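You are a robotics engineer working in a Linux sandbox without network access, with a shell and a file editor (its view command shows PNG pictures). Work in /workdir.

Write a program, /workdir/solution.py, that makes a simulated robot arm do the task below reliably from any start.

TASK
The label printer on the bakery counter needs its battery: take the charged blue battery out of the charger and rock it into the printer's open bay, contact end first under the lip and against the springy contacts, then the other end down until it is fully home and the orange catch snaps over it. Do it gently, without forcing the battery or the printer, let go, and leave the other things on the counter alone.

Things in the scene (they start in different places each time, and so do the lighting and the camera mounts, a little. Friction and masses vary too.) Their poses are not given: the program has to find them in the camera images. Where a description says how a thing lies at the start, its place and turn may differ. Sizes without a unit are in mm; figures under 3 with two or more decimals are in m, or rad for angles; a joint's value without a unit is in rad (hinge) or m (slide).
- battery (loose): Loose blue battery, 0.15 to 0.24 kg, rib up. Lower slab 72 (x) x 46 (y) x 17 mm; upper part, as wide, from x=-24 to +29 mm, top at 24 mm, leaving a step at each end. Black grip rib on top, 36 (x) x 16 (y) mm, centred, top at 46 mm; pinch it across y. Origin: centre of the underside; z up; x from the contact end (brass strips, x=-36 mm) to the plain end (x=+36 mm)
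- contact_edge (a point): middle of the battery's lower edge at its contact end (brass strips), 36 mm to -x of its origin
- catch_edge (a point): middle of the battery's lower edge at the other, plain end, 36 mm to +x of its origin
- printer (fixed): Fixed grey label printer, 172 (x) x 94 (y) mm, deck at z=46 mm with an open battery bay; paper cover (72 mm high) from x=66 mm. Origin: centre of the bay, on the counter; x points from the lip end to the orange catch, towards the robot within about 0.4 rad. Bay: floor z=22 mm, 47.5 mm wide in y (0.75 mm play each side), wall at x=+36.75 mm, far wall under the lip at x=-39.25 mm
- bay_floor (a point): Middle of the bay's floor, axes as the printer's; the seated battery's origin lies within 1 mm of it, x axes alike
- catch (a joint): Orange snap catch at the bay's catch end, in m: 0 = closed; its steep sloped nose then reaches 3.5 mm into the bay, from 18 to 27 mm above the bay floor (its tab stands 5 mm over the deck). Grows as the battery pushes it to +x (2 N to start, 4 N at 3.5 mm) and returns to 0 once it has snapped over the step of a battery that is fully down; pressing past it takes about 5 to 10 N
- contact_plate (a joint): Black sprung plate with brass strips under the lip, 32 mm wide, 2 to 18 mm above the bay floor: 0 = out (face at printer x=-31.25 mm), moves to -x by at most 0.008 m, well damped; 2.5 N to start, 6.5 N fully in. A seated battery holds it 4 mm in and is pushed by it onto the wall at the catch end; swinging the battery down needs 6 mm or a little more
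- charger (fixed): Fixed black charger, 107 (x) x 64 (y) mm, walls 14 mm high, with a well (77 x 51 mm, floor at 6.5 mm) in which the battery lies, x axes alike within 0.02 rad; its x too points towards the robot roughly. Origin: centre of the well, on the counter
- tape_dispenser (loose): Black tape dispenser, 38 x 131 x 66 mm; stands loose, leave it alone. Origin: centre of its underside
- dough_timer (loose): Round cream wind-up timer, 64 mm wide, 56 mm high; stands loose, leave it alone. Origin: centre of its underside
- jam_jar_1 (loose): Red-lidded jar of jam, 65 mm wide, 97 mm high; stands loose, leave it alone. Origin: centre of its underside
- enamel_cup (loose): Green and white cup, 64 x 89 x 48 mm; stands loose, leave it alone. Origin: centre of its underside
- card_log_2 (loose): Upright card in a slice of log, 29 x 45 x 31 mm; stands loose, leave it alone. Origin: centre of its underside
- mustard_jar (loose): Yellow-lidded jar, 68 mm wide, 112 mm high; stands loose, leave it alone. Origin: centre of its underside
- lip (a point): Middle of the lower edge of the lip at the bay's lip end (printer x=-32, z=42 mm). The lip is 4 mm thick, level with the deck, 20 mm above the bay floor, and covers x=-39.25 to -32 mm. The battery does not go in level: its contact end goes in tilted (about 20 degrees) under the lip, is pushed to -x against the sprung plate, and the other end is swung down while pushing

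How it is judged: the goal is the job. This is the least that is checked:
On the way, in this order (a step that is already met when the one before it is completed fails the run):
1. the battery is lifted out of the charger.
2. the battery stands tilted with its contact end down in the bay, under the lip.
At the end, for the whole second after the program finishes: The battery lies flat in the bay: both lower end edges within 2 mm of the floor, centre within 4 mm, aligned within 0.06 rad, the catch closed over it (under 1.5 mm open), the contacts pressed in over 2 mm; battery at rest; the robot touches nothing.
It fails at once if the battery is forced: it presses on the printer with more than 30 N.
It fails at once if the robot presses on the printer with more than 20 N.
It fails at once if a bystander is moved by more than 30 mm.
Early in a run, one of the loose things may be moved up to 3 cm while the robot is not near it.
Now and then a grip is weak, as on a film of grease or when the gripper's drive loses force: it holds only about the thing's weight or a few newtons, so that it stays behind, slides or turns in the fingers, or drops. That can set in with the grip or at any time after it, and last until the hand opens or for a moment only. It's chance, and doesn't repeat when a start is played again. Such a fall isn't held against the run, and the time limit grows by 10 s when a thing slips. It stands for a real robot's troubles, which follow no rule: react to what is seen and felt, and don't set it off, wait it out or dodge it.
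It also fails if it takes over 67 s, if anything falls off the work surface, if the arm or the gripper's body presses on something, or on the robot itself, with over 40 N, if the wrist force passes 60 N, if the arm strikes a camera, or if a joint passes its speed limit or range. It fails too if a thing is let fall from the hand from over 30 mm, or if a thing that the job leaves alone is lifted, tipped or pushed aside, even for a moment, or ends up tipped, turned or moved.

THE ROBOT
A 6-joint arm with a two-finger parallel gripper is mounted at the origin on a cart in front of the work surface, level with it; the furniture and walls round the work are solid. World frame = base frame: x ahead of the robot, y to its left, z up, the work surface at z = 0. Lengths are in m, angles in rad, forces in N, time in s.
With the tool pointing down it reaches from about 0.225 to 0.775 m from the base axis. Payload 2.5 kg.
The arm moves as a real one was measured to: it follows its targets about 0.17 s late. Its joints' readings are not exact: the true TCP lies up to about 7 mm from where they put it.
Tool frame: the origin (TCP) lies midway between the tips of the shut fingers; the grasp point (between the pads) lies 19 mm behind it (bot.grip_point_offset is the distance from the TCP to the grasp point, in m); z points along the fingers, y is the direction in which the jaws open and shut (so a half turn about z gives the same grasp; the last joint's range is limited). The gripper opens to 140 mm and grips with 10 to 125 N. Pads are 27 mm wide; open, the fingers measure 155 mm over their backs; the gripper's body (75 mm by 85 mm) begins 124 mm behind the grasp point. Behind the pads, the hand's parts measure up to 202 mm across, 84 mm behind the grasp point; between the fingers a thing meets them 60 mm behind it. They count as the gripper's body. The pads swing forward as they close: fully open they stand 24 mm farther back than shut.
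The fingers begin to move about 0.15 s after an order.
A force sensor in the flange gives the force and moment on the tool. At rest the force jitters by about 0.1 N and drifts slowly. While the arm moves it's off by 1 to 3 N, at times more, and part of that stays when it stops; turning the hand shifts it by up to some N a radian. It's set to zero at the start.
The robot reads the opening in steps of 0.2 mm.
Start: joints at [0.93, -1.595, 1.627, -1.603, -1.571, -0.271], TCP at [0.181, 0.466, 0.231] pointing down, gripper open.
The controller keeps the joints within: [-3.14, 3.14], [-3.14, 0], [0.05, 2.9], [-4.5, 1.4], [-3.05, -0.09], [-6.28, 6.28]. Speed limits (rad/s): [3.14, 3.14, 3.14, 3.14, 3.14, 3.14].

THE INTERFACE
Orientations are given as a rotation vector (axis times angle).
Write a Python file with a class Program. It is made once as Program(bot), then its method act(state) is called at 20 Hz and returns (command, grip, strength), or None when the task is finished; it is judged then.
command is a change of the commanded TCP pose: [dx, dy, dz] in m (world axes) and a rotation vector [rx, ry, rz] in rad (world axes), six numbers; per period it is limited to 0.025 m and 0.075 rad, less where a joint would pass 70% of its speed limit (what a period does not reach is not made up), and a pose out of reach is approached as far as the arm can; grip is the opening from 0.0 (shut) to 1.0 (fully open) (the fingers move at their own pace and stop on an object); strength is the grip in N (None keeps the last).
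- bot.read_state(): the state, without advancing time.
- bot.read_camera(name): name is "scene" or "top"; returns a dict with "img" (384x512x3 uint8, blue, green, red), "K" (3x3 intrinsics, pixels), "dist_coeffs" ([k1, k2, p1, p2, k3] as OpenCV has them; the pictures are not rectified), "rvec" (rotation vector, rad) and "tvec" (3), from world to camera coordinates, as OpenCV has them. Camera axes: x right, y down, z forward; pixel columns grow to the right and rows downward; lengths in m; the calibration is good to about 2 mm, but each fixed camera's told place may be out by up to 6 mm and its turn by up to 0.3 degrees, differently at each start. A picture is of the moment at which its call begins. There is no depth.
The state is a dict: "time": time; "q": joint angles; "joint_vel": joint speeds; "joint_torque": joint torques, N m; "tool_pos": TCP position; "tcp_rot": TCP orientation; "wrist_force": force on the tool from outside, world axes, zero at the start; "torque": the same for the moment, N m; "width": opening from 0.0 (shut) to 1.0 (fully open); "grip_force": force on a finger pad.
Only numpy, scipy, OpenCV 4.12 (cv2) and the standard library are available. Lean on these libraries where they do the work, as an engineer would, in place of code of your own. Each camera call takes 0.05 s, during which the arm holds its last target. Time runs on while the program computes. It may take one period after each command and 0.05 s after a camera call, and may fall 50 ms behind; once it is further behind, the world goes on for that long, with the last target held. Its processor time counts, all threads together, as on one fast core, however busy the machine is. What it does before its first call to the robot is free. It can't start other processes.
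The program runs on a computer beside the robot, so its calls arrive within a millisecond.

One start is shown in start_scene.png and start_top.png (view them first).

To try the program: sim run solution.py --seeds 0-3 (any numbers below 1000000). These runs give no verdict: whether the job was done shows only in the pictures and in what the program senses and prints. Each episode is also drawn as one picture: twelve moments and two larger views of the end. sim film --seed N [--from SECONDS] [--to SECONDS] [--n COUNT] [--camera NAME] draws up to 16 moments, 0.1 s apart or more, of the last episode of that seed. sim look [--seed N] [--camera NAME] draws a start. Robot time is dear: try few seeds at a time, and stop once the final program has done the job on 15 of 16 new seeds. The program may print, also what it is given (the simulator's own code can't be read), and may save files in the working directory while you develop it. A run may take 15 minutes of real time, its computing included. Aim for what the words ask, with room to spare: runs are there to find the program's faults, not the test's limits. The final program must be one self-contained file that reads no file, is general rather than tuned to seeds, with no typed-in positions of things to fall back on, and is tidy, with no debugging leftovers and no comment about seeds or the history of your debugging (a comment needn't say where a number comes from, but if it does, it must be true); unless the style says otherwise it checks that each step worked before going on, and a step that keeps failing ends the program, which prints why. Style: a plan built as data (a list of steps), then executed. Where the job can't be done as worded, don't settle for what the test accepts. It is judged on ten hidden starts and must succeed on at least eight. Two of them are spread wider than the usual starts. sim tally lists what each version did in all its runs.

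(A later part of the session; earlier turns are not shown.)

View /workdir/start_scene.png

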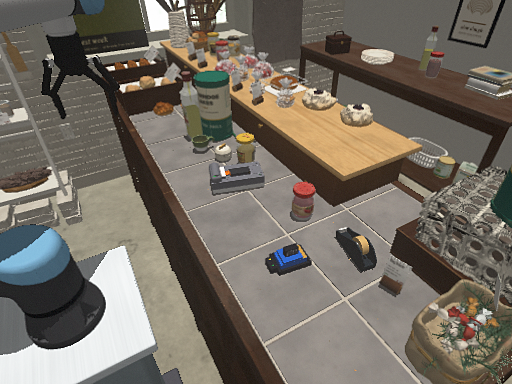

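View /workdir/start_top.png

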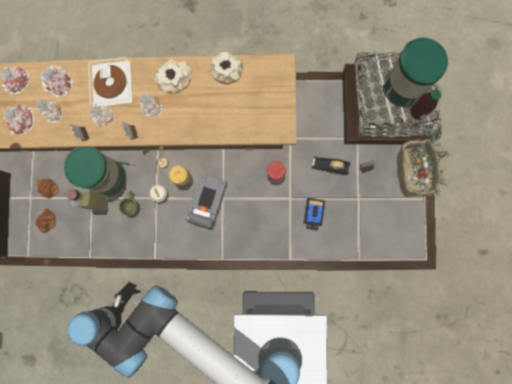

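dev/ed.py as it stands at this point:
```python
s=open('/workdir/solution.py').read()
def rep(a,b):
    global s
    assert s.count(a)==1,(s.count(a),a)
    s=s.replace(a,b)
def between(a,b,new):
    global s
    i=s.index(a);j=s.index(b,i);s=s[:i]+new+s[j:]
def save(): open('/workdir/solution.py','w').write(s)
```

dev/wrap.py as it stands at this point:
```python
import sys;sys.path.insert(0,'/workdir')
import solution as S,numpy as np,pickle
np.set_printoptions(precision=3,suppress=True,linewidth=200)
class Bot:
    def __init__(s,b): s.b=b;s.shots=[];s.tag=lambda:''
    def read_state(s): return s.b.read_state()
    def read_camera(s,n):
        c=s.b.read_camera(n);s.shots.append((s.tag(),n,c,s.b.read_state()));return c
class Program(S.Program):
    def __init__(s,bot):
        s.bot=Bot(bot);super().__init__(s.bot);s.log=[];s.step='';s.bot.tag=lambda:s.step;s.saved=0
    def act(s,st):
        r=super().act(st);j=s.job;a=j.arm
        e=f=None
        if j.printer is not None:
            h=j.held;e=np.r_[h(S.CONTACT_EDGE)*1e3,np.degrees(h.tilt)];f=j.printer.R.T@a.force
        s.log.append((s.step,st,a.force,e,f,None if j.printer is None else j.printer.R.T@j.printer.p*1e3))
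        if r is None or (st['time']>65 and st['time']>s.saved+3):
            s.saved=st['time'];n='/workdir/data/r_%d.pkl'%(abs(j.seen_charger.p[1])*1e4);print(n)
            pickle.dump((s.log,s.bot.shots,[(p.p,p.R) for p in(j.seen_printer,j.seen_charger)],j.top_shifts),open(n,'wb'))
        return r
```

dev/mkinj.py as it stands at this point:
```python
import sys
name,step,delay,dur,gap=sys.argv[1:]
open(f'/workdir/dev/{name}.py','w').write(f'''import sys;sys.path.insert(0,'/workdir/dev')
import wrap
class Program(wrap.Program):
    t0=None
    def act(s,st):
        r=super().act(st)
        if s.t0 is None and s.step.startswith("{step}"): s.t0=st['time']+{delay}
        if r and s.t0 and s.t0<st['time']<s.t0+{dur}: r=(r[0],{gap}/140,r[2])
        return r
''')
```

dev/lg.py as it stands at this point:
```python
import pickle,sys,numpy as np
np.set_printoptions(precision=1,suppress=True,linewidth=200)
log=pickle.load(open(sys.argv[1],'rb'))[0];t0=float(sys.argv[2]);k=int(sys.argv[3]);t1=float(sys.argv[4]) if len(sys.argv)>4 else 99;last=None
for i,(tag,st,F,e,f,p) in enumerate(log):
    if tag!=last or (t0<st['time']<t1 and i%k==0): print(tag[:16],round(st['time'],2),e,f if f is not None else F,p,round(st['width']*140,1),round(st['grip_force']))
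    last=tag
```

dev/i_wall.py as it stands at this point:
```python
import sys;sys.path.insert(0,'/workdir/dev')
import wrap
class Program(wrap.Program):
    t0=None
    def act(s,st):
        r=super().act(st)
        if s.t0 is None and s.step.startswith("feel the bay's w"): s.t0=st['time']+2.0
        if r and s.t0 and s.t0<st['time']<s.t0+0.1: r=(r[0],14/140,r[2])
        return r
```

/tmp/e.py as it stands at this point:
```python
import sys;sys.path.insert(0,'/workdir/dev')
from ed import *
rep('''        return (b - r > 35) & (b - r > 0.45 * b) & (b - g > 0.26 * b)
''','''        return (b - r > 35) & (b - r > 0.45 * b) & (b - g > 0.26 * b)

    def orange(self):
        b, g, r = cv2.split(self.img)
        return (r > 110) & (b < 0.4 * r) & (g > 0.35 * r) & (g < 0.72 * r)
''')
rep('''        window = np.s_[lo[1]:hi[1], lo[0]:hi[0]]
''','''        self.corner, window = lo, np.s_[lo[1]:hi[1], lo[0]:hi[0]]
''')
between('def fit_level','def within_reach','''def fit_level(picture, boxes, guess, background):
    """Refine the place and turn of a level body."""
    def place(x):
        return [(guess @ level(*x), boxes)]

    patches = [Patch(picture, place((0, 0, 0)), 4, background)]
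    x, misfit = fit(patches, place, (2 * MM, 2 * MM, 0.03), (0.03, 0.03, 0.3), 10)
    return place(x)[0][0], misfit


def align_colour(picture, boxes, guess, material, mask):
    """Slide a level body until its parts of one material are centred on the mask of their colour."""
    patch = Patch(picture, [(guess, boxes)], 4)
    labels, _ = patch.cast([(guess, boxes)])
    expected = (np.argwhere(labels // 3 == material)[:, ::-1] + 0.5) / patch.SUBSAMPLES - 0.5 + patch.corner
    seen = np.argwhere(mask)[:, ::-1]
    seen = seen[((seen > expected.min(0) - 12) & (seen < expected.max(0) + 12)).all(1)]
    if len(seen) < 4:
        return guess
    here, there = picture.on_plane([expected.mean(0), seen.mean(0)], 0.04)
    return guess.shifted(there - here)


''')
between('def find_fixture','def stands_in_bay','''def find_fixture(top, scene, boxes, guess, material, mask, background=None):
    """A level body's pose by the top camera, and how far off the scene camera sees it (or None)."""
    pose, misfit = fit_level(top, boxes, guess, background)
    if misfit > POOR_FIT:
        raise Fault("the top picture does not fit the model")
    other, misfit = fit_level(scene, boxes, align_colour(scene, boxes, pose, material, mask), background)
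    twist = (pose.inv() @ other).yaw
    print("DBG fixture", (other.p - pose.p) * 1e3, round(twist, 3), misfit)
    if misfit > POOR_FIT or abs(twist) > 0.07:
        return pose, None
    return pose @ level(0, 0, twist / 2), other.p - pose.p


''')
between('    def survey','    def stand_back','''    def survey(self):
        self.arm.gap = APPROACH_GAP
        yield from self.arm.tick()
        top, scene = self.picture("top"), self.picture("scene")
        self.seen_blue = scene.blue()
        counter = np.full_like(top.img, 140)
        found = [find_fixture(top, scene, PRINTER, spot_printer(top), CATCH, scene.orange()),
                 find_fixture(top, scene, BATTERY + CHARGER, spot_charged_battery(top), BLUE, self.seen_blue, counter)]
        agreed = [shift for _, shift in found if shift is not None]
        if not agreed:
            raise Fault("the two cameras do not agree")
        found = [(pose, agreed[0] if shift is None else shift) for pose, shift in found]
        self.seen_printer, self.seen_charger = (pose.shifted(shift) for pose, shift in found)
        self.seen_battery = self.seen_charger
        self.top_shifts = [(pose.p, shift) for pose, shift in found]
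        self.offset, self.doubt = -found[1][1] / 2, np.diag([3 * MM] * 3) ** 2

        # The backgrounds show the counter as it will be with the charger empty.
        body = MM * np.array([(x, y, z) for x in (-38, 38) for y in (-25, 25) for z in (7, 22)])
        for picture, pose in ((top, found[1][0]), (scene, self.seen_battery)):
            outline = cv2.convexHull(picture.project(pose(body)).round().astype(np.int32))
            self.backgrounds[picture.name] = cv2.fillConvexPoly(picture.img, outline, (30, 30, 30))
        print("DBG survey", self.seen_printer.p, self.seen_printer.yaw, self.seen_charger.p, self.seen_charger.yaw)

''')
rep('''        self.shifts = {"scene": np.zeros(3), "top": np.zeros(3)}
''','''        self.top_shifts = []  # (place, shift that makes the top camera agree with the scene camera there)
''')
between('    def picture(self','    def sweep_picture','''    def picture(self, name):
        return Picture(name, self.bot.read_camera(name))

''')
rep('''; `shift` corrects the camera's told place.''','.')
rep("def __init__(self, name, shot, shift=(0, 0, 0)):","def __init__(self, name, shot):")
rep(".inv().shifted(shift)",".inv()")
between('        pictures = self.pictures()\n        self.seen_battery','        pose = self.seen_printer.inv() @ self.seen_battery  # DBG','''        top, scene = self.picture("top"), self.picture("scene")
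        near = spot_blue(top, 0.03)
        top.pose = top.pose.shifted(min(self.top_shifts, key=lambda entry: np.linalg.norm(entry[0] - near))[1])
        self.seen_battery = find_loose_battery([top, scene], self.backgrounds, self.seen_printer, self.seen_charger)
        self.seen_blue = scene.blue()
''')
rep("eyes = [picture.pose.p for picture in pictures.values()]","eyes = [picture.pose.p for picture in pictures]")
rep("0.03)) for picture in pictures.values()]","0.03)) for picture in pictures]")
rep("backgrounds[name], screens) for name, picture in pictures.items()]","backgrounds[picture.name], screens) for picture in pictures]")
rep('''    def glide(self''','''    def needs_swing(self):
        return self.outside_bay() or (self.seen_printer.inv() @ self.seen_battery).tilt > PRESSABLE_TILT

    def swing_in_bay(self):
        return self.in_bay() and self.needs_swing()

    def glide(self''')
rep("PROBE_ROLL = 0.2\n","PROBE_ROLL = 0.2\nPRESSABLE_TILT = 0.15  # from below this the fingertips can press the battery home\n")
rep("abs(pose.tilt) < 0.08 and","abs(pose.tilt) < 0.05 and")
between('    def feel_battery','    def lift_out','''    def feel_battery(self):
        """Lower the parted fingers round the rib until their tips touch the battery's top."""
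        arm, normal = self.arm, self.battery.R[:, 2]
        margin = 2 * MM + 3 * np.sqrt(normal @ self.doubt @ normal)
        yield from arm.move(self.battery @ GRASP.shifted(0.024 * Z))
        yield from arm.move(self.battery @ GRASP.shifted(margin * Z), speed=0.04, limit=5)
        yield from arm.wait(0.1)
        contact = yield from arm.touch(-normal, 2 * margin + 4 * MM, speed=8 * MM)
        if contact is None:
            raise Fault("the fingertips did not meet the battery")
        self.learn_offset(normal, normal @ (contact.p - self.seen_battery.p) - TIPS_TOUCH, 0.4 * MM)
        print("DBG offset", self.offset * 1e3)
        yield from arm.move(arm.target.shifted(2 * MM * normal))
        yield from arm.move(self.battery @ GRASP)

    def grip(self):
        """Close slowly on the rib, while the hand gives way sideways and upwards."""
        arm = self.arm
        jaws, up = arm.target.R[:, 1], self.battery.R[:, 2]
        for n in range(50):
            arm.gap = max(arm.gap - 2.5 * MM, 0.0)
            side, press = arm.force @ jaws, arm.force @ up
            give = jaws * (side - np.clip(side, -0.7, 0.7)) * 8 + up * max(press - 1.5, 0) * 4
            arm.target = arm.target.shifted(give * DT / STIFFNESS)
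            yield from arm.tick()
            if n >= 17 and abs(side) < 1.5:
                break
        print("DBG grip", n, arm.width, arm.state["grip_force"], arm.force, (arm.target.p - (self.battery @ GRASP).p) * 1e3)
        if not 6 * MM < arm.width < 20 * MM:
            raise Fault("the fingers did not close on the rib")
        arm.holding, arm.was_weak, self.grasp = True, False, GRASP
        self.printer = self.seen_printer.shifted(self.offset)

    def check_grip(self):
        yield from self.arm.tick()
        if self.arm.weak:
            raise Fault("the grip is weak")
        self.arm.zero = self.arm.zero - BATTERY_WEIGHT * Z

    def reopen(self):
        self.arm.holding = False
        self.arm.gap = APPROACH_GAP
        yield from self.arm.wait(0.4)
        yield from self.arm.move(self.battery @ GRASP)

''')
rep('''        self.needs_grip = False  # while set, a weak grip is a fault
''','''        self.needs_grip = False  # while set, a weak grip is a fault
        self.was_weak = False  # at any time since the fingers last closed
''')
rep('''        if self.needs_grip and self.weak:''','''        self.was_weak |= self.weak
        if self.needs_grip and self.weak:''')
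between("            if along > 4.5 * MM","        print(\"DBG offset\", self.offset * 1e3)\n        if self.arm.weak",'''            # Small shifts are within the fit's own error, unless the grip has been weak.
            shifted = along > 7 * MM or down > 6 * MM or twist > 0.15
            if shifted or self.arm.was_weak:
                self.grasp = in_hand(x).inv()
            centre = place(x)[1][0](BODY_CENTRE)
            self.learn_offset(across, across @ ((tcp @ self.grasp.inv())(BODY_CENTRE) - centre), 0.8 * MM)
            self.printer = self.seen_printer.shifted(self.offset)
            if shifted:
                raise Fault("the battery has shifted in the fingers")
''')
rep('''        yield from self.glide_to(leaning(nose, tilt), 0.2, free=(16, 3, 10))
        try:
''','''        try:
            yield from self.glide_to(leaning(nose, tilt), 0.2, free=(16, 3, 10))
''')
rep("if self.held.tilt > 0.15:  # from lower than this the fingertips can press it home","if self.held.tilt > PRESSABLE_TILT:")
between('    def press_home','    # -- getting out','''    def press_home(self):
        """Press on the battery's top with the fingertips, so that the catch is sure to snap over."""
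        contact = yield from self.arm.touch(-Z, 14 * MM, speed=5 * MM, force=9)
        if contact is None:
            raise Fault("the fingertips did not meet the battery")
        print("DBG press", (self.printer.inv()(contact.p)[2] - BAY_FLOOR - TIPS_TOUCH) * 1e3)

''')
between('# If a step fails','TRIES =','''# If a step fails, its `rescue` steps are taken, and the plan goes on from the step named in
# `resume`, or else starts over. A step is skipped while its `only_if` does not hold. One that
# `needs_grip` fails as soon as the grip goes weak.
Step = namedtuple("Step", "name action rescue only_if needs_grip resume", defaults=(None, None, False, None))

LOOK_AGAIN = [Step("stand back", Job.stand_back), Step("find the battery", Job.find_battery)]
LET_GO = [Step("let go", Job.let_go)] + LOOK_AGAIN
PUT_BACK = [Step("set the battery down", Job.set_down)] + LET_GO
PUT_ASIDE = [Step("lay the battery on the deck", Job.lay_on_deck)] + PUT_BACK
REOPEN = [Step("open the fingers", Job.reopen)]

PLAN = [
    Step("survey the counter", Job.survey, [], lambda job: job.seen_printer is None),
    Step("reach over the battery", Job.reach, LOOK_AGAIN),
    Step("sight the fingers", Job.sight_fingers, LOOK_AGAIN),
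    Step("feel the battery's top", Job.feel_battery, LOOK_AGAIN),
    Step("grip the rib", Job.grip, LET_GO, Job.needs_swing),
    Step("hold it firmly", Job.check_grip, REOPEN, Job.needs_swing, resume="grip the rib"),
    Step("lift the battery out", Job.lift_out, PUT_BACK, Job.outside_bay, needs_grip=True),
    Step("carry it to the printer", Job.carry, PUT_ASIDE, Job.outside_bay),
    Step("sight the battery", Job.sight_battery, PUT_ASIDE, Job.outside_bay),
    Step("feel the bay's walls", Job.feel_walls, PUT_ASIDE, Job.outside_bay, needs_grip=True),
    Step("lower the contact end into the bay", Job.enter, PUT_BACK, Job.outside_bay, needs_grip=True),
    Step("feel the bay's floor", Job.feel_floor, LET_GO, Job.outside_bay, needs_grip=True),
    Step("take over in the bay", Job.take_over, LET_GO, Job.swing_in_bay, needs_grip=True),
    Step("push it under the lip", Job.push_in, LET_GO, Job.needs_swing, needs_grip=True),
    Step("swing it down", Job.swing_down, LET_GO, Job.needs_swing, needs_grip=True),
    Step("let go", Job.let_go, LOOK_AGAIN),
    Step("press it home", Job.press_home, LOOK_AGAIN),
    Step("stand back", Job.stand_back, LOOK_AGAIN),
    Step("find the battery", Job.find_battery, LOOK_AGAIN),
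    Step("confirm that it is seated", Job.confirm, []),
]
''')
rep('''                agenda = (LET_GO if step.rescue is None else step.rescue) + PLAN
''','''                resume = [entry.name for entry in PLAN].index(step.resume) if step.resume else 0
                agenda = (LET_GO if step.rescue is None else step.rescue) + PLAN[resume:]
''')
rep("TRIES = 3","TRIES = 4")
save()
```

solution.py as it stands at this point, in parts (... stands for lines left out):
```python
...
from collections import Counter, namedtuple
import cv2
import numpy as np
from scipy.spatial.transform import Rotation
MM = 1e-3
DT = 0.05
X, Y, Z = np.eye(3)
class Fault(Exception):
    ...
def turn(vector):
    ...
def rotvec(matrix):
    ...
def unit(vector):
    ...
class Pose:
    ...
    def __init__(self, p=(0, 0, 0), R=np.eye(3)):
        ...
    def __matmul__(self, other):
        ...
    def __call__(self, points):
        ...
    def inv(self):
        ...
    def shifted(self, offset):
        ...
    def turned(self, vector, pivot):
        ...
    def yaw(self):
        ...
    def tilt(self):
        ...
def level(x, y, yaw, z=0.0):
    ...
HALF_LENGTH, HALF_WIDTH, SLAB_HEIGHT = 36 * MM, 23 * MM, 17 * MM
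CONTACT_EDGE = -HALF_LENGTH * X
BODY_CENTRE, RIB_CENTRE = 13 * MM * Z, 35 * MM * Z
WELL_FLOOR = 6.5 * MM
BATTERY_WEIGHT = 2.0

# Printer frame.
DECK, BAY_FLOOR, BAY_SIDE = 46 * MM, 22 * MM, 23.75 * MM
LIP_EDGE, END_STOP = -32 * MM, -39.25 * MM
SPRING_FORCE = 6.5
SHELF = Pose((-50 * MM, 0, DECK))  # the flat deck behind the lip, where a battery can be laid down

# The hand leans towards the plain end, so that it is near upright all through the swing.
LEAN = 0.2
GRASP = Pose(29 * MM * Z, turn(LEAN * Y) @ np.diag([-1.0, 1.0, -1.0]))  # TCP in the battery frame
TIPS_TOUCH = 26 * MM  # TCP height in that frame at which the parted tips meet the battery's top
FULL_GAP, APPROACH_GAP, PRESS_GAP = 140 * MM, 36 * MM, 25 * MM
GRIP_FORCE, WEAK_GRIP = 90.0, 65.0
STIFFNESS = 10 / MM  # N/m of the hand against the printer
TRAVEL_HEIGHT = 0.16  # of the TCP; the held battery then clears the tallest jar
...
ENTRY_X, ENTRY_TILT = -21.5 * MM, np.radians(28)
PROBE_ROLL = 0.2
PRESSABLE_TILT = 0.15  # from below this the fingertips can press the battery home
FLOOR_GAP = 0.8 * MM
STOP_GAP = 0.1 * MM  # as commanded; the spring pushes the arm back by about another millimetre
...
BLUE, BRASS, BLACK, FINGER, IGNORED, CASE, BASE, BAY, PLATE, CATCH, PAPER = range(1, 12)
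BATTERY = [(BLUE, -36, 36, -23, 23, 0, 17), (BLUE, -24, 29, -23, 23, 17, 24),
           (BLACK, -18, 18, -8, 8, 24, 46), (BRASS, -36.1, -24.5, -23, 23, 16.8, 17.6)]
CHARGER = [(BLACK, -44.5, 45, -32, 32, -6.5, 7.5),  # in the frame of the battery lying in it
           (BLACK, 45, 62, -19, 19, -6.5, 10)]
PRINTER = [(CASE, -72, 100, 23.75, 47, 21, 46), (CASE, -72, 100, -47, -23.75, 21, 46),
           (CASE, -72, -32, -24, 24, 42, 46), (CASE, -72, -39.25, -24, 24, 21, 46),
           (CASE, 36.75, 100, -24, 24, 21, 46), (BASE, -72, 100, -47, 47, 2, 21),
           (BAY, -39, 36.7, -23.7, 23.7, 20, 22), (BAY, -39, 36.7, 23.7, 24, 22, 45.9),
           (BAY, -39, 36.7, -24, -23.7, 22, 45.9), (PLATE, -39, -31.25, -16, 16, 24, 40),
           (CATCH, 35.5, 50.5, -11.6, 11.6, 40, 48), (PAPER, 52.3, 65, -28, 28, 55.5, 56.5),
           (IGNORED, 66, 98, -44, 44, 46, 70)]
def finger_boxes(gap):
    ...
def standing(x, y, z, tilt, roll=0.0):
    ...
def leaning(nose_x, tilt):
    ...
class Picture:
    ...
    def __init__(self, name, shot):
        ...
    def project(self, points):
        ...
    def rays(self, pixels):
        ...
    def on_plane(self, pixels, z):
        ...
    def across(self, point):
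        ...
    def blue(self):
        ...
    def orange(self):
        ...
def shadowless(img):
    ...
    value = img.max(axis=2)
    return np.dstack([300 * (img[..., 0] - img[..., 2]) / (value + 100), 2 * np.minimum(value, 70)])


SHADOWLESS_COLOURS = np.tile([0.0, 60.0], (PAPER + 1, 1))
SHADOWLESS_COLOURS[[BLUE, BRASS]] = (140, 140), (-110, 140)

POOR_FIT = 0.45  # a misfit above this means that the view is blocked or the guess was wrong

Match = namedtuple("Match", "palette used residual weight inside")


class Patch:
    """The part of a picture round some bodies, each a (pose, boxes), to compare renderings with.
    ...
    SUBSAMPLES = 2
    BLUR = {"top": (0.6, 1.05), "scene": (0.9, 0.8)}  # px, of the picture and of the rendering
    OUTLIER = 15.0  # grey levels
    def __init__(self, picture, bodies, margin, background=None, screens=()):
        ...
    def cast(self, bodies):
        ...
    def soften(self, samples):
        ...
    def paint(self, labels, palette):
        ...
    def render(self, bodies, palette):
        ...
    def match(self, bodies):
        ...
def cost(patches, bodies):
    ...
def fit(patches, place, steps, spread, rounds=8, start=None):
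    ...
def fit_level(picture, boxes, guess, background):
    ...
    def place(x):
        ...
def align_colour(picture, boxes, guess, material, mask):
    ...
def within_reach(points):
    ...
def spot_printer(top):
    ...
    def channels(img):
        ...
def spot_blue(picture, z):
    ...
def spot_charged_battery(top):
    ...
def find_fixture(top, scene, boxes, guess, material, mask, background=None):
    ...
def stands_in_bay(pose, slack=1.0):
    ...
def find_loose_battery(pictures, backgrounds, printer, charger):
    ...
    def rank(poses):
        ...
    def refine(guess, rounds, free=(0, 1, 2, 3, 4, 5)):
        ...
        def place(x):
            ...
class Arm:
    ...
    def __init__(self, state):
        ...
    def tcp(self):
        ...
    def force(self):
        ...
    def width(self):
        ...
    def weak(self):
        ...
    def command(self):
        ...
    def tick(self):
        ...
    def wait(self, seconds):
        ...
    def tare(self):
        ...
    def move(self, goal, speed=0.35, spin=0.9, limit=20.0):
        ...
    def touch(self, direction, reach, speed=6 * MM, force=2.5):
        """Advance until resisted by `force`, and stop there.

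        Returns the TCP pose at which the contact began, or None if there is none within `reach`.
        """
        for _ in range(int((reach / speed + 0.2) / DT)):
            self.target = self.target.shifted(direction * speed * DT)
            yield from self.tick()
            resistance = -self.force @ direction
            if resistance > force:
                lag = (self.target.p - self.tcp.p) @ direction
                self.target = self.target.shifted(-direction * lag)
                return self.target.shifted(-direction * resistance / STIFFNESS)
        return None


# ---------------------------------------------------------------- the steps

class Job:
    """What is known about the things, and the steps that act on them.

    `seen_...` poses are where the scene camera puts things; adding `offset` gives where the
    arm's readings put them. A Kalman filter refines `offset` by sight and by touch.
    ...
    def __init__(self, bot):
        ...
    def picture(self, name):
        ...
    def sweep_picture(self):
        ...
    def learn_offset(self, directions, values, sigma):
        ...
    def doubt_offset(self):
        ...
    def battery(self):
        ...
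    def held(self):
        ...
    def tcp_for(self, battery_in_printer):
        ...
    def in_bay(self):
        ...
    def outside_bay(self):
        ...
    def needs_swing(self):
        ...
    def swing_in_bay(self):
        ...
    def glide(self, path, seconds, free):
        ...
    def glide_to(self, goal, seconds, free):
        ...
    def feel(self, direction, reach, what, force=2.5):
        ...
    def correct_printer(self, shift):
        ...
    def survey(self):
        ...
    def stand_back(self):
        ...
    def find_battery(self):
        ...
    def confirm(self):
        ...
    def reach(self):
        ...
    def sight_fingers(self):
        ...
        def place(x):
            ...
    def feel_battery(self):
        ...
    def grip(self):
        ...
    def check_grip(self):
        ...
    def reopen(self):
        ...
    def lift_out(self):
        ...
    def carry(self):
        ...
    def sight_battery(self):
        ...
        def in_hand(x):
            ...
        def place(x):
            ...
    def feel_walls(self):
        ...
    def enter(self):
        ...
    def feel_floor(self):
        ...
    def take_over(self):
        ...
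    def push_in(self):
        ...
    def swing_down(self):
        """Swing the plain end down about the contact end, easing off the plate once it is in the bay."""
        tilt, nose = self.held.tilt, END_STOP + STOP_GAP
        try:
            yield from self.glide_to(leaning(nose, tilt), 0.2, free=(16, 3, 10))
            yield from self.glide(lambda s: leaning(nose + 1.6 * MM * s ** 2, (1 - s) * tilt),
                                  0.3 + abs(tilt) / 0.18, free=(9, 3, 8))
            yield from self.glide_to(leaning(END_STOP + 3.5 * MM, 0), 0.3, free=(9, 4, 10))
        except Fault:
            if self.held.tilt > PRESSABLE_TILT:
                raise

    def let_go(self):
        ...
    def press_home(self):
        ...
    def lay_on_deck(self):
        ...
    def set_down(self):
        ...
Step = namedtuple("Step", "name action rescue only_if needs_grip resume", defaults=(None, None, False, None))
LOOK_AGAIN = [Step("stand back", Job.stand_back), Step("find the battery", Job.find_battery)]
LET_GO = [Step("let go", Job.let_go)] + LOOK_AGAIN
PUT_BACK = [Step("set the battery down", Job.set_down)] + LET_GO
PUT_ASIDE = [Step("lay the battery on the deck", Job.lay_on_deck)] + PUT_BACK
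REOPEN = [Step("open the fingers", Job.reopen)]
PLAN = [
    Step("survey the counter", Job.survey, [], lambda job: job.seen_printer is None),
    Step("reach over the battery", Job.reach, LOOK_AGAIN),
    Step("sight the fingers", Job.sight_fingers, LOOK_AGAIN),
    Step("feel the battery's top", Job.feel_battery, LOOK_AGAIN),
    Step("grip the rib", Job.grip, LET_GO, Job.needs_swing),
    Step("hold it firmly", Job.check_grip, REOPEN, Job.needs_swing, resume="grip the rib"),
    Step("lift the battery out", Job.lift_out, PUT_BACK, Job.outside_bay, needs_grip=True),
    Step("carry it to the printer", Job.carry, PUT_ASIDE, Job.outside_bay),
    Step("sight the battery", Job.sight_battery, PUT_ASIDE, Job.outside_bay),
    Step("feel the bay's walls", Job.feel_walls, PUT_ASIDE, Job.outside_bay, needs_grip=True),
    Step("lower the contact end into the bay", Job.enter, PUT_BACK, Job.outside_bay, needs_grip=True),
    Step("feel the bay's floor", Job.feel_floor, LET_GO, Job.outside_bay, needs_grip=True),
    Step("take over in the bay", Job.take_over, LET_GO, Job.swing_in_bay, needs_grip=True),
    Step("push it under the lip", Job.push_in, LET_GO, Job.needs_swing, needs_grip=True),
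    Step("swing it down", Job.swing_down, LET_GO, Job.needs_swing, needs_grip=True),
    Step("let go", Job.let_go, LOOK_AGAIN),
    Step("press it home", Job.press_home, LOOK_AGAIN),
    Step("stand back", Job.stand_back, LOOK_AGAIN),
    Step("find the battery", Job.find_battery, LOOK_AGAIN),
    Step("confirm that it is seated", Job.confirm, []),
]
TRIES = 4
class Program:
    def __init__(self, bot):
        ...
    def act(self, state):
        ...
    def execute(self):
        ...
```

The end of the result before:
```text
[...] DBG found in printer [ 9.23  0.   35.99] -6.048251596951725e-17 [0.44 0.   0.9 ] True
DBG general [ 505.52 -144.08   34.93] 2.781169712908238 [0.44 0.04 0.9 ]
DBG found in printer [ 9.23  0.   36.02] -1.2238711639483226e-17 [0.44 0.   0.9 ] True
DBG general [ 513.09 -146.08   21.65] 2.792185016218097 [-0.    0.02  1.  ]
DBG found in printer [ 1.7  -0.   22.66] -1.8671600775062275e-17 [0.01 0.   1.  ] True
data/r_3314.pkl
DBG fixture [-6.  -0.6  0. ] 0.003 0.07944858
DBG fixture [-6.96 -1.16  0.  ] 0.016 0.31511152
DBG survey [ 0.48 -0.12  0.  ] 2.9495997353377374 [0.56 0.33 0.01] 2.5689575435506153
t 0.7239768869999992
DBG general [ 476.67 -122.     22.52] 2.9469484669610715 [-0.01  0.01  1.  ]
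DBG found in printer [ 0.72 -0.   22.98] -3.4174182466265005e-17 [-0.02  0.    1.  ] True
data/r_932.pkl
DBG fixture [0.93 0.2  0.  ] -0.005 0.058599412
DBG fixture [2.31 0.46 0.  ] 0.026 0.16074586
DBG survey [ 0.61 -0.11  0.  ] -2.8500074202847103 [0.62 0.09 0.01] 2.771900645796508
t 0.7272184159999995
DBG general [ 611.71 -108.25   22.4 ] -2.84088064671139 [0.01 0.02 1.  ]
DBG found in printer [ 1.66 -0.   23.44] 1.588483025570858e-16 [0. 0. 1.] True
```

```bash
cd /workdir; cat > /tmp/e.py <<'E'
import sys;sys.path.insert(0,'/workdir/dev')
from ed import *
rep("SHELF = Pose((-50","SHELF = Pose((-47")
rep("POOR_FIT = 0.45","POOR_FIT = 0.5")
rep("""    if misfit > POOR_FIT:
        raise Fault("the top""","""    print("DBG top misfit", misfit)
    if misfit > POOR_FIT:
        raise Fault("the top""")
save()
E
python3 /tmp/e.py; sim run dev/i_wall.py --seeds 20 | grep -v drawn; sim run dev/wrap.py --seeds 12 | grep -v drawn;  sim run dev/wrap.py --seeds 21-26 | grep -v drawn
```

```text
seed 20: ran (54.18 s, 3.98 s of it while the program computed)
  peaks (forces smoothed over 0.04 s; joint_speed as a share of its limit): {'wrist_N': 12.74, 'joint_speed': 0.28}
  printed:
    DBG top misfit 0.058062434
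    DBG fixture [2.042 6.253 0.   ] -0.008 0.1028142
    DBG top misfit 0.4111243
    DBG fixture [4.479 4.295 0.   ] 0.012 0.300148
    DBG survey [ 0.492 -0.328  0.   ] -3.1199323723748864 [0.587 0.204 0.007] -2.926745527945725
    DBG blue 218 0
    DBG fingers [-1.732 -6.404] 0.21088392
    DBG offset [0.901 0.16  5.074]
    DBG grip 20 0.011286000000000001 88.74113850290087 [-0.655  1.001  0.607] [-0.221  1.011  0.47 ]
    DBG inhand [ 0.128 -0.931 -1.778 -0.551  4.618] 0.07756817 88.44639885552397
    DBG offset [1.082 1.436 5.198]
    16.1 s: could not feel the bay's walls: the grip went weak
    DBG general [ 540.17  -326.805   45.295] -3.111701171710137 [0.014 0.013 1.   ]
    DBG found in printer [-48.057  -0.716  46.   ] 0.005211460888389747 [0. 0. 1.] False
    DBG blue 626 0
    DBG fingers [-0.836 -0.307] 0.1223405
    DBG offset [1.816 0.988 5.214]
    DBG grip 17 0.011286000000000001 88.79207564459648 [-0.621  0.015  2.627] [-0.001  0.029  0.221]
    DBG inhand [ 0.003  0.112 -0.943 -1.16  -2.959] 0.075912416 88.18435890905675
    DBG offset [2.236 1.474 5.322]
    DBG walls [ 0.    -0.124 -0.013]
    DBG floor 0.4473711365915248
    DBG stop -1.1471246868912885 [11.343 -0.769  3.196]
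    DBG press 0.07759191045231956
    DBG general [ 489.937 -329.771   23.852] -3.11075039137775 [0.024 0.043 0.999]
    DBG found in printer [ 1.251  0.    23.531] 1.6088844748972964e-17 [0.004 0.    1.   ] True
    The battery is seated.
    /workdir/data/r_2044.pkl
1 run
seed 12: ran (34.07 s, 2.07 s of it while the program computed)
  peaks (forces smoothed over 0.04 s; joint_speed as a share of its limit): {'wrist_N': 13.12, 'joint_speed': 0.3}
  printed:
    DBG top misfit 0.08148855
    DBG fixture [-1.397 -7.501  0.   ] 0.001 0.06813651
    DBG top misfit 0.27388513
    DBG fixture [-2.306 -8.989  0.   ] 0.024 0.21273947
    DBG survey [ 0.558 -0.171  0.   ] 2.885546266252413 [0.578 0.198 0.007] 2.491141490097072
    DBG blue 94 4
    DBG fingers [-2.315 -3.39 ] 0.23231268
    DBG offset [2.439 2.072 5.275]
    DBG grip 18 0.011286000000000001 89.07640381803503 [-0.419  1.402  3.896] [0.464 0.609 0.215]
    DBG inhand [-0.624  1.11   0.498 -1.426 -5.314] 0.080647945 88.43843306276085
    DBG offset [3.577 0.958 5.286]
    DBG walls [-0.    -0.804 -0.707]
    DBG floor 0.37528981264502853
    DBG stop -1.4095238479467802 [11.276 -0.083  3.573]
    DBG press 1.008926650504685
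    DBG general [ 556.521 -170.336   22.331] 2.864863780767151 [-0.016  0.019  1.   ]
    DBG found in printer [ 1.578 -0.    22.648] -5.027169463689441e-17 [-0.006  0.     1.   ] True
    The battery is seated.
    /workdir/data/r_1981.pkl
1 run
seed 21: ran (31.88 s, 1.28 s of it while the program computed)
  peaks (forces smoothed over 0.04 s; joint_speed as a share of its limit): {'wrist_N': 13.44, 'joint_speed': 0.34}
  printed:
    DBG top misfit 0.05179733
    DBG fixture [-2.368  2.982  0.   ] 0.01 0.09842211
    DBG top misfit 0.23496163
    DBG fixture [-2.501 -3.113  0.   ] -0.021 0.29658848
    DBG survey [0.537 0.205 0.   ] 2.814942241993834 [ 0.514 -0.126  0.007] 2.8500759677256777
    DBG blue 358 0
    DBG fingers [-3.824  3.555] 0.2871983
    DBG offset [-0.942 -7.452  4.431]
    DBG grip 17 0.011286000000000001 88.32995873242908 [ 1.296 -0.17   1.686] [0.003 0.009 0.274]
    DBG inhand [-0.721  2.011 -0.05   0.296  4.08 ] 0.07860786 88.00676310853305
    DBG offset [-1.526 -9.701  3.643]
    DBG walls [ 0.    -1.104  0.256]
    DBG floor 1.0700129523526745
    DBG stop -0.31704783270897424 [11.483  0.215  2.238]
    DBG press 1.049571183772788
    DBG general [536.512 206.808  22.438] 2.7974706645702767 [-0.026 -0.023  0.999]
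    DBG found in printer [ 1.164  0.    23.667] -3.373571500989745e-17 [-0.027  0.     1.   ] True
    The battery is seated.
    /workdir/data/r_1264.pkl
seed 22: ran (32.12 s, 2.02 s of it while the program computed)
  peaks (forces smoothed over 0.04 s; joint_speed as a share of its limit): {'wrist_N': 13.14, 'joint_speed': 0.29}
  printed:
    DBG top misfit 0.12165934
    DBG fixture [-5.691  0.359  0.   ] -0.005 0.08584553
    DBG top misfit 0.29405606
    DBG fixture [-4.976 -1.901  0.   ] -0.03 0.13861656
    DBG survey [ 0.506 -0.111  0.   ] -3.0221098662231345 [0.577 0.161 0.007] -2.678918578002722
    DBG blue 198 0
    DBG fingers [-3.346 -4.105] 0.17691624
    DBG offset [ 5.316 -0.614  4.919]
    DBG grip 20 0.011115 88.64260754628049 [0.106 1.223 0.553] [-0.513  1.028  0.361]
    DBG inhand [ -0.862  -1.208  -3.943  -0.987 -11.273] 0.09995431 88.41084457933903
    DBG offset [5.622 1.503 5.306]
    DBG walls [0.    0.523 1.434]
    DBG floor 0.5408429226825897
    DBG stop 0.23889046080516124 [11.884  0.512  3.034]
    DBG press -1.8578343679482647
    DBG general [ 504.845 -111.333   22.556] -3.0407115465933066 [0.006 0.029 1.   ]
    DBG found in printer [ 1.644  0.    22.728] 1.3696072026889455e-17 [0.006 0.    1.   ] True
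    The battery is seated.
    /workdir/data/r_1614.pkl
seed 23: ran (31.99 s, 1.54 s of it while the program computed)
  peaks (forces smoothed over 0.04 s; joint_speed as a share of its limit): {'wrist_N': 15.54, 'joint_speed': 0.42}
  printed:
    DBG top misfit 0.06481826
    DBG fixture [-3.475  4.083  0.   ] 0.0 0.10892743
    DBG top misfit 0.37027228
    DBG fixture [-3.008  3.909  0.   ] 0.03 0.2693752
    DBG survey [0.524 0.136 0.   ] 2.830962462074754 [ 0.54  -0.078  0.007] -2.9777610058561614
    DBG blue 323 0
    DBG fingers [-1.854 -2.814] 0.21380043
    DBG offset [ 2.39  -3.795  4.737]
    DBG grip 17 0.011115 88.10232556999836 [0.81  0.359 1.611] [-0.022  0.13   0.367]
    DBG inhand [ 0.223 -1.104 -2.376 -0.199 -7.99 ] 0.09337944 88.01785474643111
    DBG offset [ 1.561 -1.11   5.428]
    DBG walls [ 0.    -1.757 -0.045]
    DBG floor 1.0976493423670366
    DBG stop -0.6429518107187471 [10.906  0.792  2.29 ]
    DBG press -0.48954323044882175
    DBG general [524.324 136.383  22.846] 2.8008927943386013 [-0.031 -0.055  0.998]
    DBG found in printer [ 0.633  0.    22.646] 3.2596088029362754e-17 [-0.014  0.     1.   ] True
    The battery is seated.
    /workdir/data/r_776.pkl
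seed 24: ran (34.19 s, 1.94 s of it while the program computed)
  peaks (forces smoothed over 0.04 s; joint_speed as a share of its limit): {'wrist_N': 14.66, 'joint_speed': 0.3}
  printed:
    DBG top misfit 0.11187154
    DBG fixture [ 0.005 -7.807  0.   ] -0.015 0.14307791
    DBG top misfit 0.18245554
    DBG fixture [ -0.762 -13.544   0.   ] 0.021 0.31145406
    DBG survey [ 0.583 -0.233  0.   ] -3.1283031992483137 [0.566 0.216 0.007] 2.6555342349522495
    DBG blue 191 0
    DBG fingers [-9.333 -4.626] 0.18540448
    DBG offset [8.556 2.969 5.313]
    DBG grip 23 0.011115 88.88463581868564 [-0.045  1.552  1.684] [0.732 1.385 0.622]
    DBG inhand [ -3.279   2.787  -1.202  -0.689 -12.69 ] 0.14360934 88.56881898987922
    DBG offset [ 8.359 -0.81   4.859]
    DBG walls [0.    1.343 1.096]
    DBG floor 0.26133619893378357
    DBG stop -0.6128857150729063 [11.205 -0.859  3.648]
    DBG press 0.0681368826073031
    DBG general [ 582.598 -232.774   21.768] -3.1224185520681296 [-0.007 -0.009  1.   ]
    DBG found in printer [ 0.672 -0.    22.237] -2.7512415767990606e-18 [-0.011  0.     1.   ] True
    The battery is seated.
    /workdir/data/r_2161.pkl
seed 25: ran (34.06 s, 1.91 s of it while the program computed)
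  peaks (forces smoothed over 0.04 s; joint_speed as a share of its limit): {'wrist_N': 13.11, 'joint_speed': 0.41}
  printed:
    DBG top misfit 0.17857897
    DBG fixture [ 1.979 -5.933  0.   ] 0.003 0.14076829
    DBG top misfit 0.21821493
    DBG fixture [-1.541 -5.15   0.   ] -0.02 0.32077116
    DBG survey [0.52  0.071 0.   ] 3.0283822223555394 [ 0.549 -0.297  0.007] 3.1410546851311625
    DBG blue 544 0
    DBG fingers [-3.239 -8.803] 0.20578057
    DBG offset [8.073 4.253 5.095]
    DBG grip 17 0.011286000000000001 88.68666962382122 [-0.075  0.282  2.245] [0.    0.008 0.227]
    DBG inhand [  2.729  -0.42   -2.442  -0.947 -12.005] 0.11506885 88.11995255226748
    DBG offset [5.46  7.51  5.672]
    DBG walls [-0.    -1.966 -0.916]
    DBG floor 0.7807074754873147
    DBG stop -1.1096447183381966 [10.969  0.886  2.353]
    DBG press 0.1410043132629435
    DBG general [520.151  71.902  22.006] 3.047880534319628 [-0.032 -0.049  0.998]
    DBG found in printer [-0.04  0.   21.9 ] 1.0080995156789186e-17 [-0.027  0.     1.   ] True
    The battery is seated.
    /workdir/data/r_2967.pkl
seed 26: ran (45.41 s, 2.96 s of it while the program computed)
  peaks (forces smoothed over 0.04 s; joint_speed as a share of its limit): {'wrist_N': 13.59, 'joint_speed': 0.35}
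  printed:
    DBG top misfit 0.09286058
    DBG fixture [ 0.667 -3.549  0.   ] -0.005 0.0825212
    DBG top misfit 0.1503433
    DBG fixture [ 1.788 -2.376  0.   ] -0.012 0.29195726
    DBG survey [0.495 0.137 0.   ] -2.9699332530750033 [ 0.458 -0.146  0.007] 2.7100619219648854
    DBG blue 398 0
    DBG fingers [-9.603 -3.37 ] 0.15688097
    DBG offset [ 6.918 -3.83   4.476]
    DBG grip 17 0.011286000000000001 88.2498270070937 [ 1.28  -0.102  1.104] [0.    0.    0.208]
    DBG inhand [  0.512   0.664  -2.891  -2.78  -17.986] 0.13032496 77.54060382954776
    DBG offset [ 6.776 -1.449  5.167]
    DBG walls [ 0.    -0.992 -0.154]
    DBG floor 0.7266032667485254
    23.7 s: could not push it under the lip: the battery did not meet the contacts' end stop
    DBG general [484.172 136.607  36.47 ] -2.930098664741008 [ 0.425 -0.044  0.904]
    DBG found in printer [10.766 -0.    36.627] 3.2991549638768246e-17 [0.427 0.    0.904] True
    DBG blue 224 0
    DBG fingers [-1.521  1.87 ] 0.12262863
    DBG offset [ 7.197 -3.745  4.417]
    DBG grip 19 0.011286000000000001 89.0144529826648 [-0.316  1.139  2.84 ] [-0.013  1.516  0.521]
    DBG stop -0.26428154722772873 [11.169  0.341  4.835]
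    DBG press 1.3932003301632898
    DBG general [492.955 136.486  22.843] -2.9576075633915635 [ 0.006 -0.031  1.   ]
    DBG found in printer [ 1.23  -0.    22.191] 5.1954089782584006e-18 [-0.  0.  1.] True
    The battery is seated.
    /workdir/data/r_1463.pkl
6 run
```

```bash
cd /workdir; cat > /tmp/e.py <<'E'
import sys;sys.path.insert(0,'/workdir/dev')
from ed import *
rep("""    print("DBG top misfit", misfit)
    if misfit > POOR_FIT:
        raise Fault("the top""","""    if misfit > 0.7:
        raise Fault("the top""")
between('''        """Advance until resisted''','''# ---------------------------------------------------------------- the steps''','''        """Advance until resisted by `force`, slowing as it builds up, and stop there.

        Returns the TCP pose at which the contact began, or None if there is none within `reach`.
        """
        gone = resistance = 0.0
        while gone < reach + 0.2 * speed:  # the arm lags by about 0.2 s
            stride = speed * DT * np.clip(2 * (1 - resistance / force), 0.3, 1)
            gone += stride
            self.target = self.target.shifted(direction * stride)
            yield from self.tick()
            resistance = -self.force @ direction
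            if resistance > force:
                lag = (self.target.p - self.tcp.p) @ direction
                self.target = self.target.shifted(-direction * lag)
                return self.target.shifted(-direction * resistance / STIFFNESS)
        return None


''')
rep("speed=5 * MM, force=9)","speed=5 * MM, force=8)")
rep("free=(9, 3, 8))","free=(8.5, 2.5, 6))")
rep("0.3, free=(9, 4, 10))","0.3, free=(8.5, 3, 7))")
rep("self.seen_battery).tilt > PRESSABLE_TILT","self.seen_battery).tilt > FLAT_TILT")
rep("abs(pose.tilt) < 0.05 and","abs(pose.tilt) < FLAT_TILT and")
rep("PRESSABLE_TILT = 0.15  #","FLAT_TILT = 0.055  # the cameras cannot tell a smaller tilt from flat\nPRESSABLE_TILT = 0.15  #")
save()
E
python3 /tmp/e.py; python3 dev/mkinj.py i_late swing 2.65 0.3 18; sim run dev/i_late.py --seeds 27-28 | grep -v drawn; python3 dev/lg.py data/r_1463.pkl 21 3 24.5 | grep -E "^(push|let|feel the bay)" | head -30
```

```text
seed 27: ran (33.62 s, 1.77 s of it while the program computed)
  peaks (forces smoothed over 0.04 s; joint_speed as a share of its limit): {'wrist_N': 12.32, 'joint_speed': 0.35}
  printed:
    DBG fixture [-4.12   5.949  0.   ] -0.002 0.10267264
    DBG fixture [-2.698  2.21   0.   ] -0.033 0.32491183
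    DBG survey [ 0.613 -0.111  0.   ] 3.0008991795598865 [0.63  0.248 0.007] 3.004148693569671
    DBG blue 192 0
    DBG fingers [-1.315 -4.536] 0.24896234
    DBG offset [ 2.222 -2.151  5.71 ]
    DBG grip 22 0.011115 89.04742484504823 [-0.058  1.29   1.869] [0.315 2.276 0.85 ]
    DBG inhand [ -1.388  -0.668  -0.976  -3.944 -20.277] 0.1422137 92.4038429686334
    DBG offset [ 6.872 -0.707  6.705]
    DBG walls [0.    0.361 2.219]
    DBG floor 0.4920928964874428
    DBG stop 0.02242076732852016 [10.706  2.384  1.74 ]
    DBG press -4.803107279692499
    DBG general [ 611.489 -109.735   21.907] 2.9896565774408947 [-0.008  0.014  1.   ]
    DBG found in printer [ 1.745  0.    22.728] 6.5850904393359205e-18 [0.005 0.    1.   ] True
    The battery is seated.
    /workdir/data/r_2475.pkl
seed 28: ran (31.9 s, 1.5 s of it while the program computed)
  peaks (forces smoothed over 0.04 s; joint_speed as a share of its limit): {'wrist_N': 13.82, 'joint_speed': 0.44}
  printed:
    DBG fixture [-1.894 -5.172  0.   ] -0.007 0.0830459
    DBG fixture [-3.852 -5.805  0.   ] -0.006 0.162251
    DBG survey [0.497 0.136 0.   ] 2.7633512909569795 [ 0.556 -0.085  0.007] -2.8461850619635727
    DBG blue 319 0
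    DBG fingers [-6.333  0.335] 0.25927377
    DBG offset [ 3.626 -4.804  4.674]
    DBG grip 17 0.011115 88.27606161445146 [ 0.374 -0.204  2.049] [-0.007  0.023  0.3  ]
    DBG inhand [ 0.42  -1.609 -3.068 -0.295 -7.39 ] 0.05399388 88.01927561871707
    DBG offset [ 2.465 -0.991  5.609]
    DBG walls [ 0.    -1.671 -0.279]
    DBG floor 1.0940994167939824
    DBG stop -0.22084892999330247 [10.516  1.468  1.785]
    DBG press -1.3491225581913069
    DBG general [496.657 138.54   22.256] 2.7562749331394185 [-0.019 -0.051  0.999]
    DBG found in printer [ 1.814  0.    22.81 ] 3.7810535170709494e-17 [-0.008  0.     1.   ] True
    The battery is seated.
    /workdir/data/r_847.pkl
2 run
feel the bay's w 13.63 [-21.2   2.4  62.3  28. ] [ 0.5 -0.3 -0.9] [-517.3  -48.1    5.2] 11.8 78
feel the bay's f 20.31 [-21.5   0.   25.   28. ] [0.1 0.3 0.2] [-517.3  -49.1    5. ] 11.8 77
push it under th 21.06 [-21.5   0.   21.8  28. ] [0.9 0.6 4.7] [-517.3  -49.1    5.7] 11.8 78
push it under th 21.11 [-21.5   0.   22.2  28. ] [1.7 0.1 7.7] [-517.3  -49.1    5.7] 11.8 78
push it under th 21.26 [-22.   -0.   22.8  28. ] [ 0.1  0.4 -0.3] [-517.3  -49.1    5.7] 11.8 77
push it under th 21.41 [-23.6  -0.   22.8  28. ] [0.3 0.2 0.2] [-517.3  -49.1    5.7] 11.8 77
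push it under th 21.56 [-25.2   0.   22.8  28. ] [ 0.6 -0.1  0. ] [-517.3  -49.1    5.7] 11.8 77
push it under th 21.71 [-26.6   0.   22.8  28. ] [ 1.6 -0.1  0.4] [-517.3  -49.1    5.7] 11.8 76
push it under th 21.86 [-27.5   0.   22.8  28. ] [ 3.  -0.4  3.9] [-517.3  -49.1    5.7] 11.8 76
push it under th 22.01 [-28.4   0.   22.8  28. ] [ 3.5 -0.3  5. ] [-517.3  -49.1    5.7] 11.8 75
push it under th 22.16 [-29.3   0.   22.8  28. ] [ 3.3 -0.   5.3] [-517.3  -49.1    5.7] 11.8 75
push it under th 22.31 [-30.2   0.   22.8  28. ] [ 3.4 -0.5  5.3] [-517.3  -49.1    5.7] 11.8 75
push it under th 22.46 [-31.1   0.   22.8  28. ] [ 3.4 -0.4  5.3] [-517.3  -49.1    5.7] 11.8 75
push it under th 22.61 [-32.    0.   22.8  28. ] [ 3.1 -0.2  5.5] [-517.3  -49.1    5.7] 11.8 75
push it under th 22.76 [-32.9   0.   22.8  28. ] [ 3.5 -0.1  5.3] [-517.3  -49.1    5.7] 11.8 74
push it under th 22.91 [-33.8   0.   22.8  28. ] [ 3.3 -0.2  5.3] [-517.3  -49.1    5.7] 11.8 74
push it under th 23.06 [-34.7   0.   22.8  28. ] [ 3.2 -0.2  5.3] [-517.3  -49.1    5.7] 11.6 76
push it under th 23.21 [-35.6   0.   22.8  28. ] [ 3.1 -0.2  5.2] [-517.3  -49.1    5.7] 11.6 76
push it under th 23.36 [-36.5   0.   22.8  28. ] [ 3.5 -0.5  4.9] [-517.3  -49.1    5.7] 11.6 76
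push it under th 23.51 [-37.4   0.   22.8  28. ] [ 3.4 -0.1  5.3] [-517.3  -49.1    5.7] 11.6 76
push it under th 23.66 [-38.3   0.   22.8  28. ] [ 2.7 -0.5  4.8] [-517.3  -49.1    5.7] 11.6 76
let go 23.71 [-38.3   0.   22.8  28. ] [ 2.8 -0.3  4.5] [-517.3  -49.1    5.7] 11.6 76
let go 23.81 [-38.3   0.   22.8  28. ] [ 2.8 -0.1  4.3] [-517.3  -49.1    5.7] 11.6 76
let go 23.96 [-38.3   0.   22.8  28. ] [ 0.3 -0.4  2.3] [-517.3  -49.1    5.7] 25.0 0
let go 24.11 [-38.3   0.   22.8  28. ] [ 0.1 -0.7  2.1] [-517.3  -49.1    5.7] 25.0 0
let go 24.26 [-38.3   0.   22.8  28. ] [ 0.2 -1.   2.3] [-517.3  -49.1    5.7] 25.0 0
push it under th 34.08 [-22.    0.   22.2  25.3] [ 0.1 -0.2  4.1] [-517.3  -47.3    4.2] 11.3 89
let go 39.43 [-35.8  -0.   22.8  -0. ] [ 1.7 -1.2  7.5] [-517.6  -47.3    4.2] 11.3 90
```

```bash
cd /workdir; python3 - <<'E'
import pickle,glob,numpy as np
np.set_printoptions(precision=1,suppress=True,linewidth=220)
for f in ['2475','847','1463','1264','1614','776','2161','2967','1981']:
    log=pickle.load(open(f'data/r_{f}.pkl','rb'))[0]
    g=[l[1]['grip_force'] for l in log if l[0][:5] in('lift ','carry')]
    o=[]
    for k in('feel the bay\'s w','lower','push','swing','press','stand'):
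        F=np.array([l[4] for l in log if l[0].startswith(k) and l[4] is not None]);F=F[30:] if k[0]=='f' else F;o.append(k[:5]+str(F[np.linalg.norm(F,axis=1).argmax()]))
    print(f,round(min(g)),round(max(g)),*o)
E
python3 dev/lg.py data/r_2475.pkl 23.5 3 29 | cut -c1-120 | tail -45
```

```text
2475 81 92 feel [ 0.4 -0.3  4.5] lower[0.4 3.6 0.2] push[10.2  2.   1.5] swing[8.9 1.9 7.8] press[ 2.8 -0.8  6.8] stand[ 5.3 -0.9 11. ]
847 88 88 feel [1.  0.3 4.8] lower[0.1 4.1 0.1] push[10.1  1.7  1.6] swing[10.7  2.   2.3] press[3.3 0.9 7.4] stand[ 6.5  2.1 13.8]
1463 78 88 feel [ 1.  -1.   5.4] lower[-0.2  3.1  0.3] push[ 9.3 -0.1  3.7] swing[12.1  0.   5.8] press[ 3.3 -0.2  6.5] stand[ 7.7 -0.2 14.3]
1264 88 88 feel [ 1.2 -0.   5.8] lower[0.5 4.4 1.1] push[9.9 0.1 1.7] swing[12.2  0.1  2.7] press[3.2 1.6 7.4] stand[ 6.5  3.3 13.6]
1614 88 89 feel [ 1.  -1.1  5.7] lower[-0.2  4.3 -0.7] push[10.5  0.7  2.2] swing[12.6  0.7  3. ] press[ 2.5 -1.2  6. ] stand[ 6.1 -2.8 13.2]
776 88 88 feel [ 0.6 -0.4  5.2] lower[-0.   4.   0.4] push[ 2.2  1.7 10. ] swing[12.1  0.8  3.1] press[4.2 1.  8.9] stand[ 7.8  2.3 15.8]
2161 88 89 feel [ 0.8 -1.1  3.8] lower[-0.3  3.9 -1. ] push[ 9.5 -0.7  3.2] swing[11.9 -0.7  3.8] press[ 3.5 -2.8  8.5] stand[ 6.9 -4.  14. ]
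2967 88 89 feel [ 0.9 -0.3  5.2] lower[-0.1  3.5 -0.3] push[9.3 1.2 2.5] swing[11.5  1.   3.2] press[2.4 0.7 6.3] stand[ 6.9  0.9 13.5]
1981 88 89 feel [ 0.6 -0.5  5.3] lower[-0.   3.7 -0.5] push[ 9.7 -0.3  3.3] swing[12.2 -0.1  3.8] press[ 3.2 -1.6  7.3] stand[ 7.  -1.5 13.2]
feel the bay's w 13.4 [-17.1   2.1  62.   28. ] [ 0.5  0.6 -0.3] [-629.    23.4    6.7] 10.4 92
lower the contac 17.2 [-21.5  -0.   43.3  27.5] [-0.4  2.7  0.3] [-629.    23.8    8.9] 10.4 92
feel the bay's f 19.5 [-21.5  -0.   25.   28. ] [0.3 2.7 0.2] [-629.    23.8    8.9] 10.4 92
push it under th 20.3 [-21.5  -0.   21.9  28. ] [0.8 2.2 4.5] [-629.    23.8    9.4] 10.4 93
swing it down 22.45 [-31.6  -0.   22.8  28. ] [10.7  2.4  1.7] [-629.    23.8    9.4] 10.4 92
swing it down 23.6 [-33.4  -0.   22.8  19. ] [6.3 2.5 0.9] [-629.    23.8    9.4] 10.4 92
swing it down 23.75 [-33.8  -0.   22.8  17.7] [6.3 2.5 1.3] [-629.    23.8    9.4] 10.4 92
swing it down 23.9 [-34.1   0.   22.8  16.3] [6.5 2.7 2.7] [-629.    23.8    9.4] 10.4 93
swing it down 24.05 [-34.4  -0.   22.8  15.1] [4.4 2.8 2.6] [-629.    23.8    9.4] 10.4 93
swing it down 24.2 [-34.7  -0.   22.8  13.7] [4.1 2.7 4.1] [-629.    23.8    9.4] 10.4 93
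swing it down 24.35 [-35.   -0.   22.8  12.4] [5.2 2.4 3.8] [-629.    23.8    9.4] 10.4 93
swing it down 24.5 [-35.3  -0.   22.8  11. ] [6.  2.4 4.5] [-629.    23.8    9.4] 10.4 93
swing it down 24.65 [-35.6  -0.   22.8   9.7] [7.  2.6 6. ] [-629.    23.9    9.4] 10.4 93
swing it down 24.8 [-35.9   0.   22.8   8.5] [7.5 2.3 6.8] [-629.    23.9    9.4] 10.4 93
swing it down 24.95 [-36.1   0.   22.8   7.6] [7.9 2.5 6.8] [-629.    23.9    9.5] 10.4 93
swing it down 25.1 [-36.2  -0.   22.8   6.9] [8.9 1.9 7.8] [-629.    23.9    9.5] 10.4 93
swing it down 25.25 [-36.4   0.   22.8   6.1] [8.6 2.9 7.3] [-629.    23.9    9.6] 10.4 93
let go 25.3 [-36.4   0.   22.8   6.1] [-1.   0.3  1.5] [-629.    23.9    9.6] 17.4 0
let go 25.4 [-36.4   0.   22.8   6.1] [-0.7  0.1  1.8] [-629.    23.9    9.6] 18.0 0
let go 25.55 [-36.4   0.   22.8   6.1] [-0.4  0.2  1.7] [-629.    23.9    9.6] 18.0 0
let go 25.7 [-36.4   0.   22.8   6.1] [-0.6  0.3  1.9] [-629.    23.9    9.6] 25.0 0
let go 25.85 [-36.4   0.   22.8   6.1] [-0.8  0.1  1.8] [-629.    23.9    9.6] 25.0 0
press it home 25.95 [-36.4   0.   22.5   6.1] [0.3 0.2 0. ] [-629.    23.9    9.6] 25.0 0
press it home 26.0 [-36.4   0.   22.3   6.1] [ 0.3 -0.   0. ] [-629.    23.9    9.6] 25.0 0
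press it home 26.15 [-36.4   0.   21.5   6.1] [ 0.   0.4 -0.1] [-629.    23.9    9.6] 25.0 0
press it home 26.3 [-36.4   0.   20.8   6.1] [ 0.1 -0.   0. ] [-629.    23.9    9.6] 25.0 0
press it home 26.45 [-36.4   0.   20.    6.1] [0.5 0.4 0.2] [-629.    23.9    9.6] 25.0 0
press it home 26.6 [-36.4   0.   19.3   6.1] [0.4 0.1 0.1] [-629.    23.9    9.6] 25.0 0
press it home 26.75 [-36.4   0.   18.5   6.1] [-0.  -0.2  0.1] [-629.    23.9    9.6] 25.0 0
press it home 26.9 [-36.4   0.   17.8   6.1] [-0.1 -0.  -0.1] [-629.    23.9    9.6] 25.0 0
press it home 27.05 [-36.4   0.   17.    6.1] [-0.1 -0.   0.2] [-629.    23.9    9.6] 25.0 0
press it home 27.2 [-36.4   0.   16.3   6.1] [0.2 0.1 0.1] [-629.    23.9    9.6] 25.0 0
press it home 27.35 [-36.4   0.   15.5   6.1] [ 0.1 -0.4  0.2] [-629.    23.9    9.6] 25.0 0
press it home 27.5 [-36.4   0.   14.8   6.1] [-0.1 -0.1  0.1] [-629.    23.9    9.6] 25.0 0
press it home 27.65 [-36.4   0.   14.    6.1] [ 0.  -0.1 -0. ] [-629.    23.9    9.6] 25.0 0
press it home 27.8 [-36.4   0.   13.3   6.1] [-0.1 -0.3 -0.2] [-629.    23.9    9.6] 25.0 0
press it home 27.95 [-36.4   0.   12.5   6.1] [ 0.3 -0.2  0.2] [-629.    23.9    9.6] 25.0 0
press it home 28.1 [-36.4   0.   11.8   6.1] [ 0. -0.  0.] [-629.    23.9    9.6] 25.0 0
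press it home 28.25 [-36.4   0.   11.    6.1] [-0.  -0.1  0.1] [-629.    23.9    9.6] 25.0 0
press it home 28.4 [-36.4   0.   10.3   6.1] [0.3 0.1 0.2] [-629.    23.9    9.6] 25.0 0
press it home 28.55 [-36.4   0.    9.5   6.1] [ 0.5 -0.   0.4] [-629.    23.9    9.6] 25.0 0
press it home 28.7 [-36.4   0.    8.8   6.1] [0.2 0.  0.9] [-629.    23.9    9.6] 25.0 0
stand back 28.85 [-36.3   0.   10.6   6.1] [ 4.3 -0.9  9.8] [-629.    23.9    9.6] 25.0 5
find the battery 31.25 [ 263.7 -126.1  161.4    0. ] [-0.2 -0.2  0. ] [-629.    23.9    9.6] 36.1 0
confirm that it  31.3 [ 263.7 -126.1  161.4    0. ] [-0.7  0.2 -0.4] [-629.    23.9    9.6] 36.1 0
```

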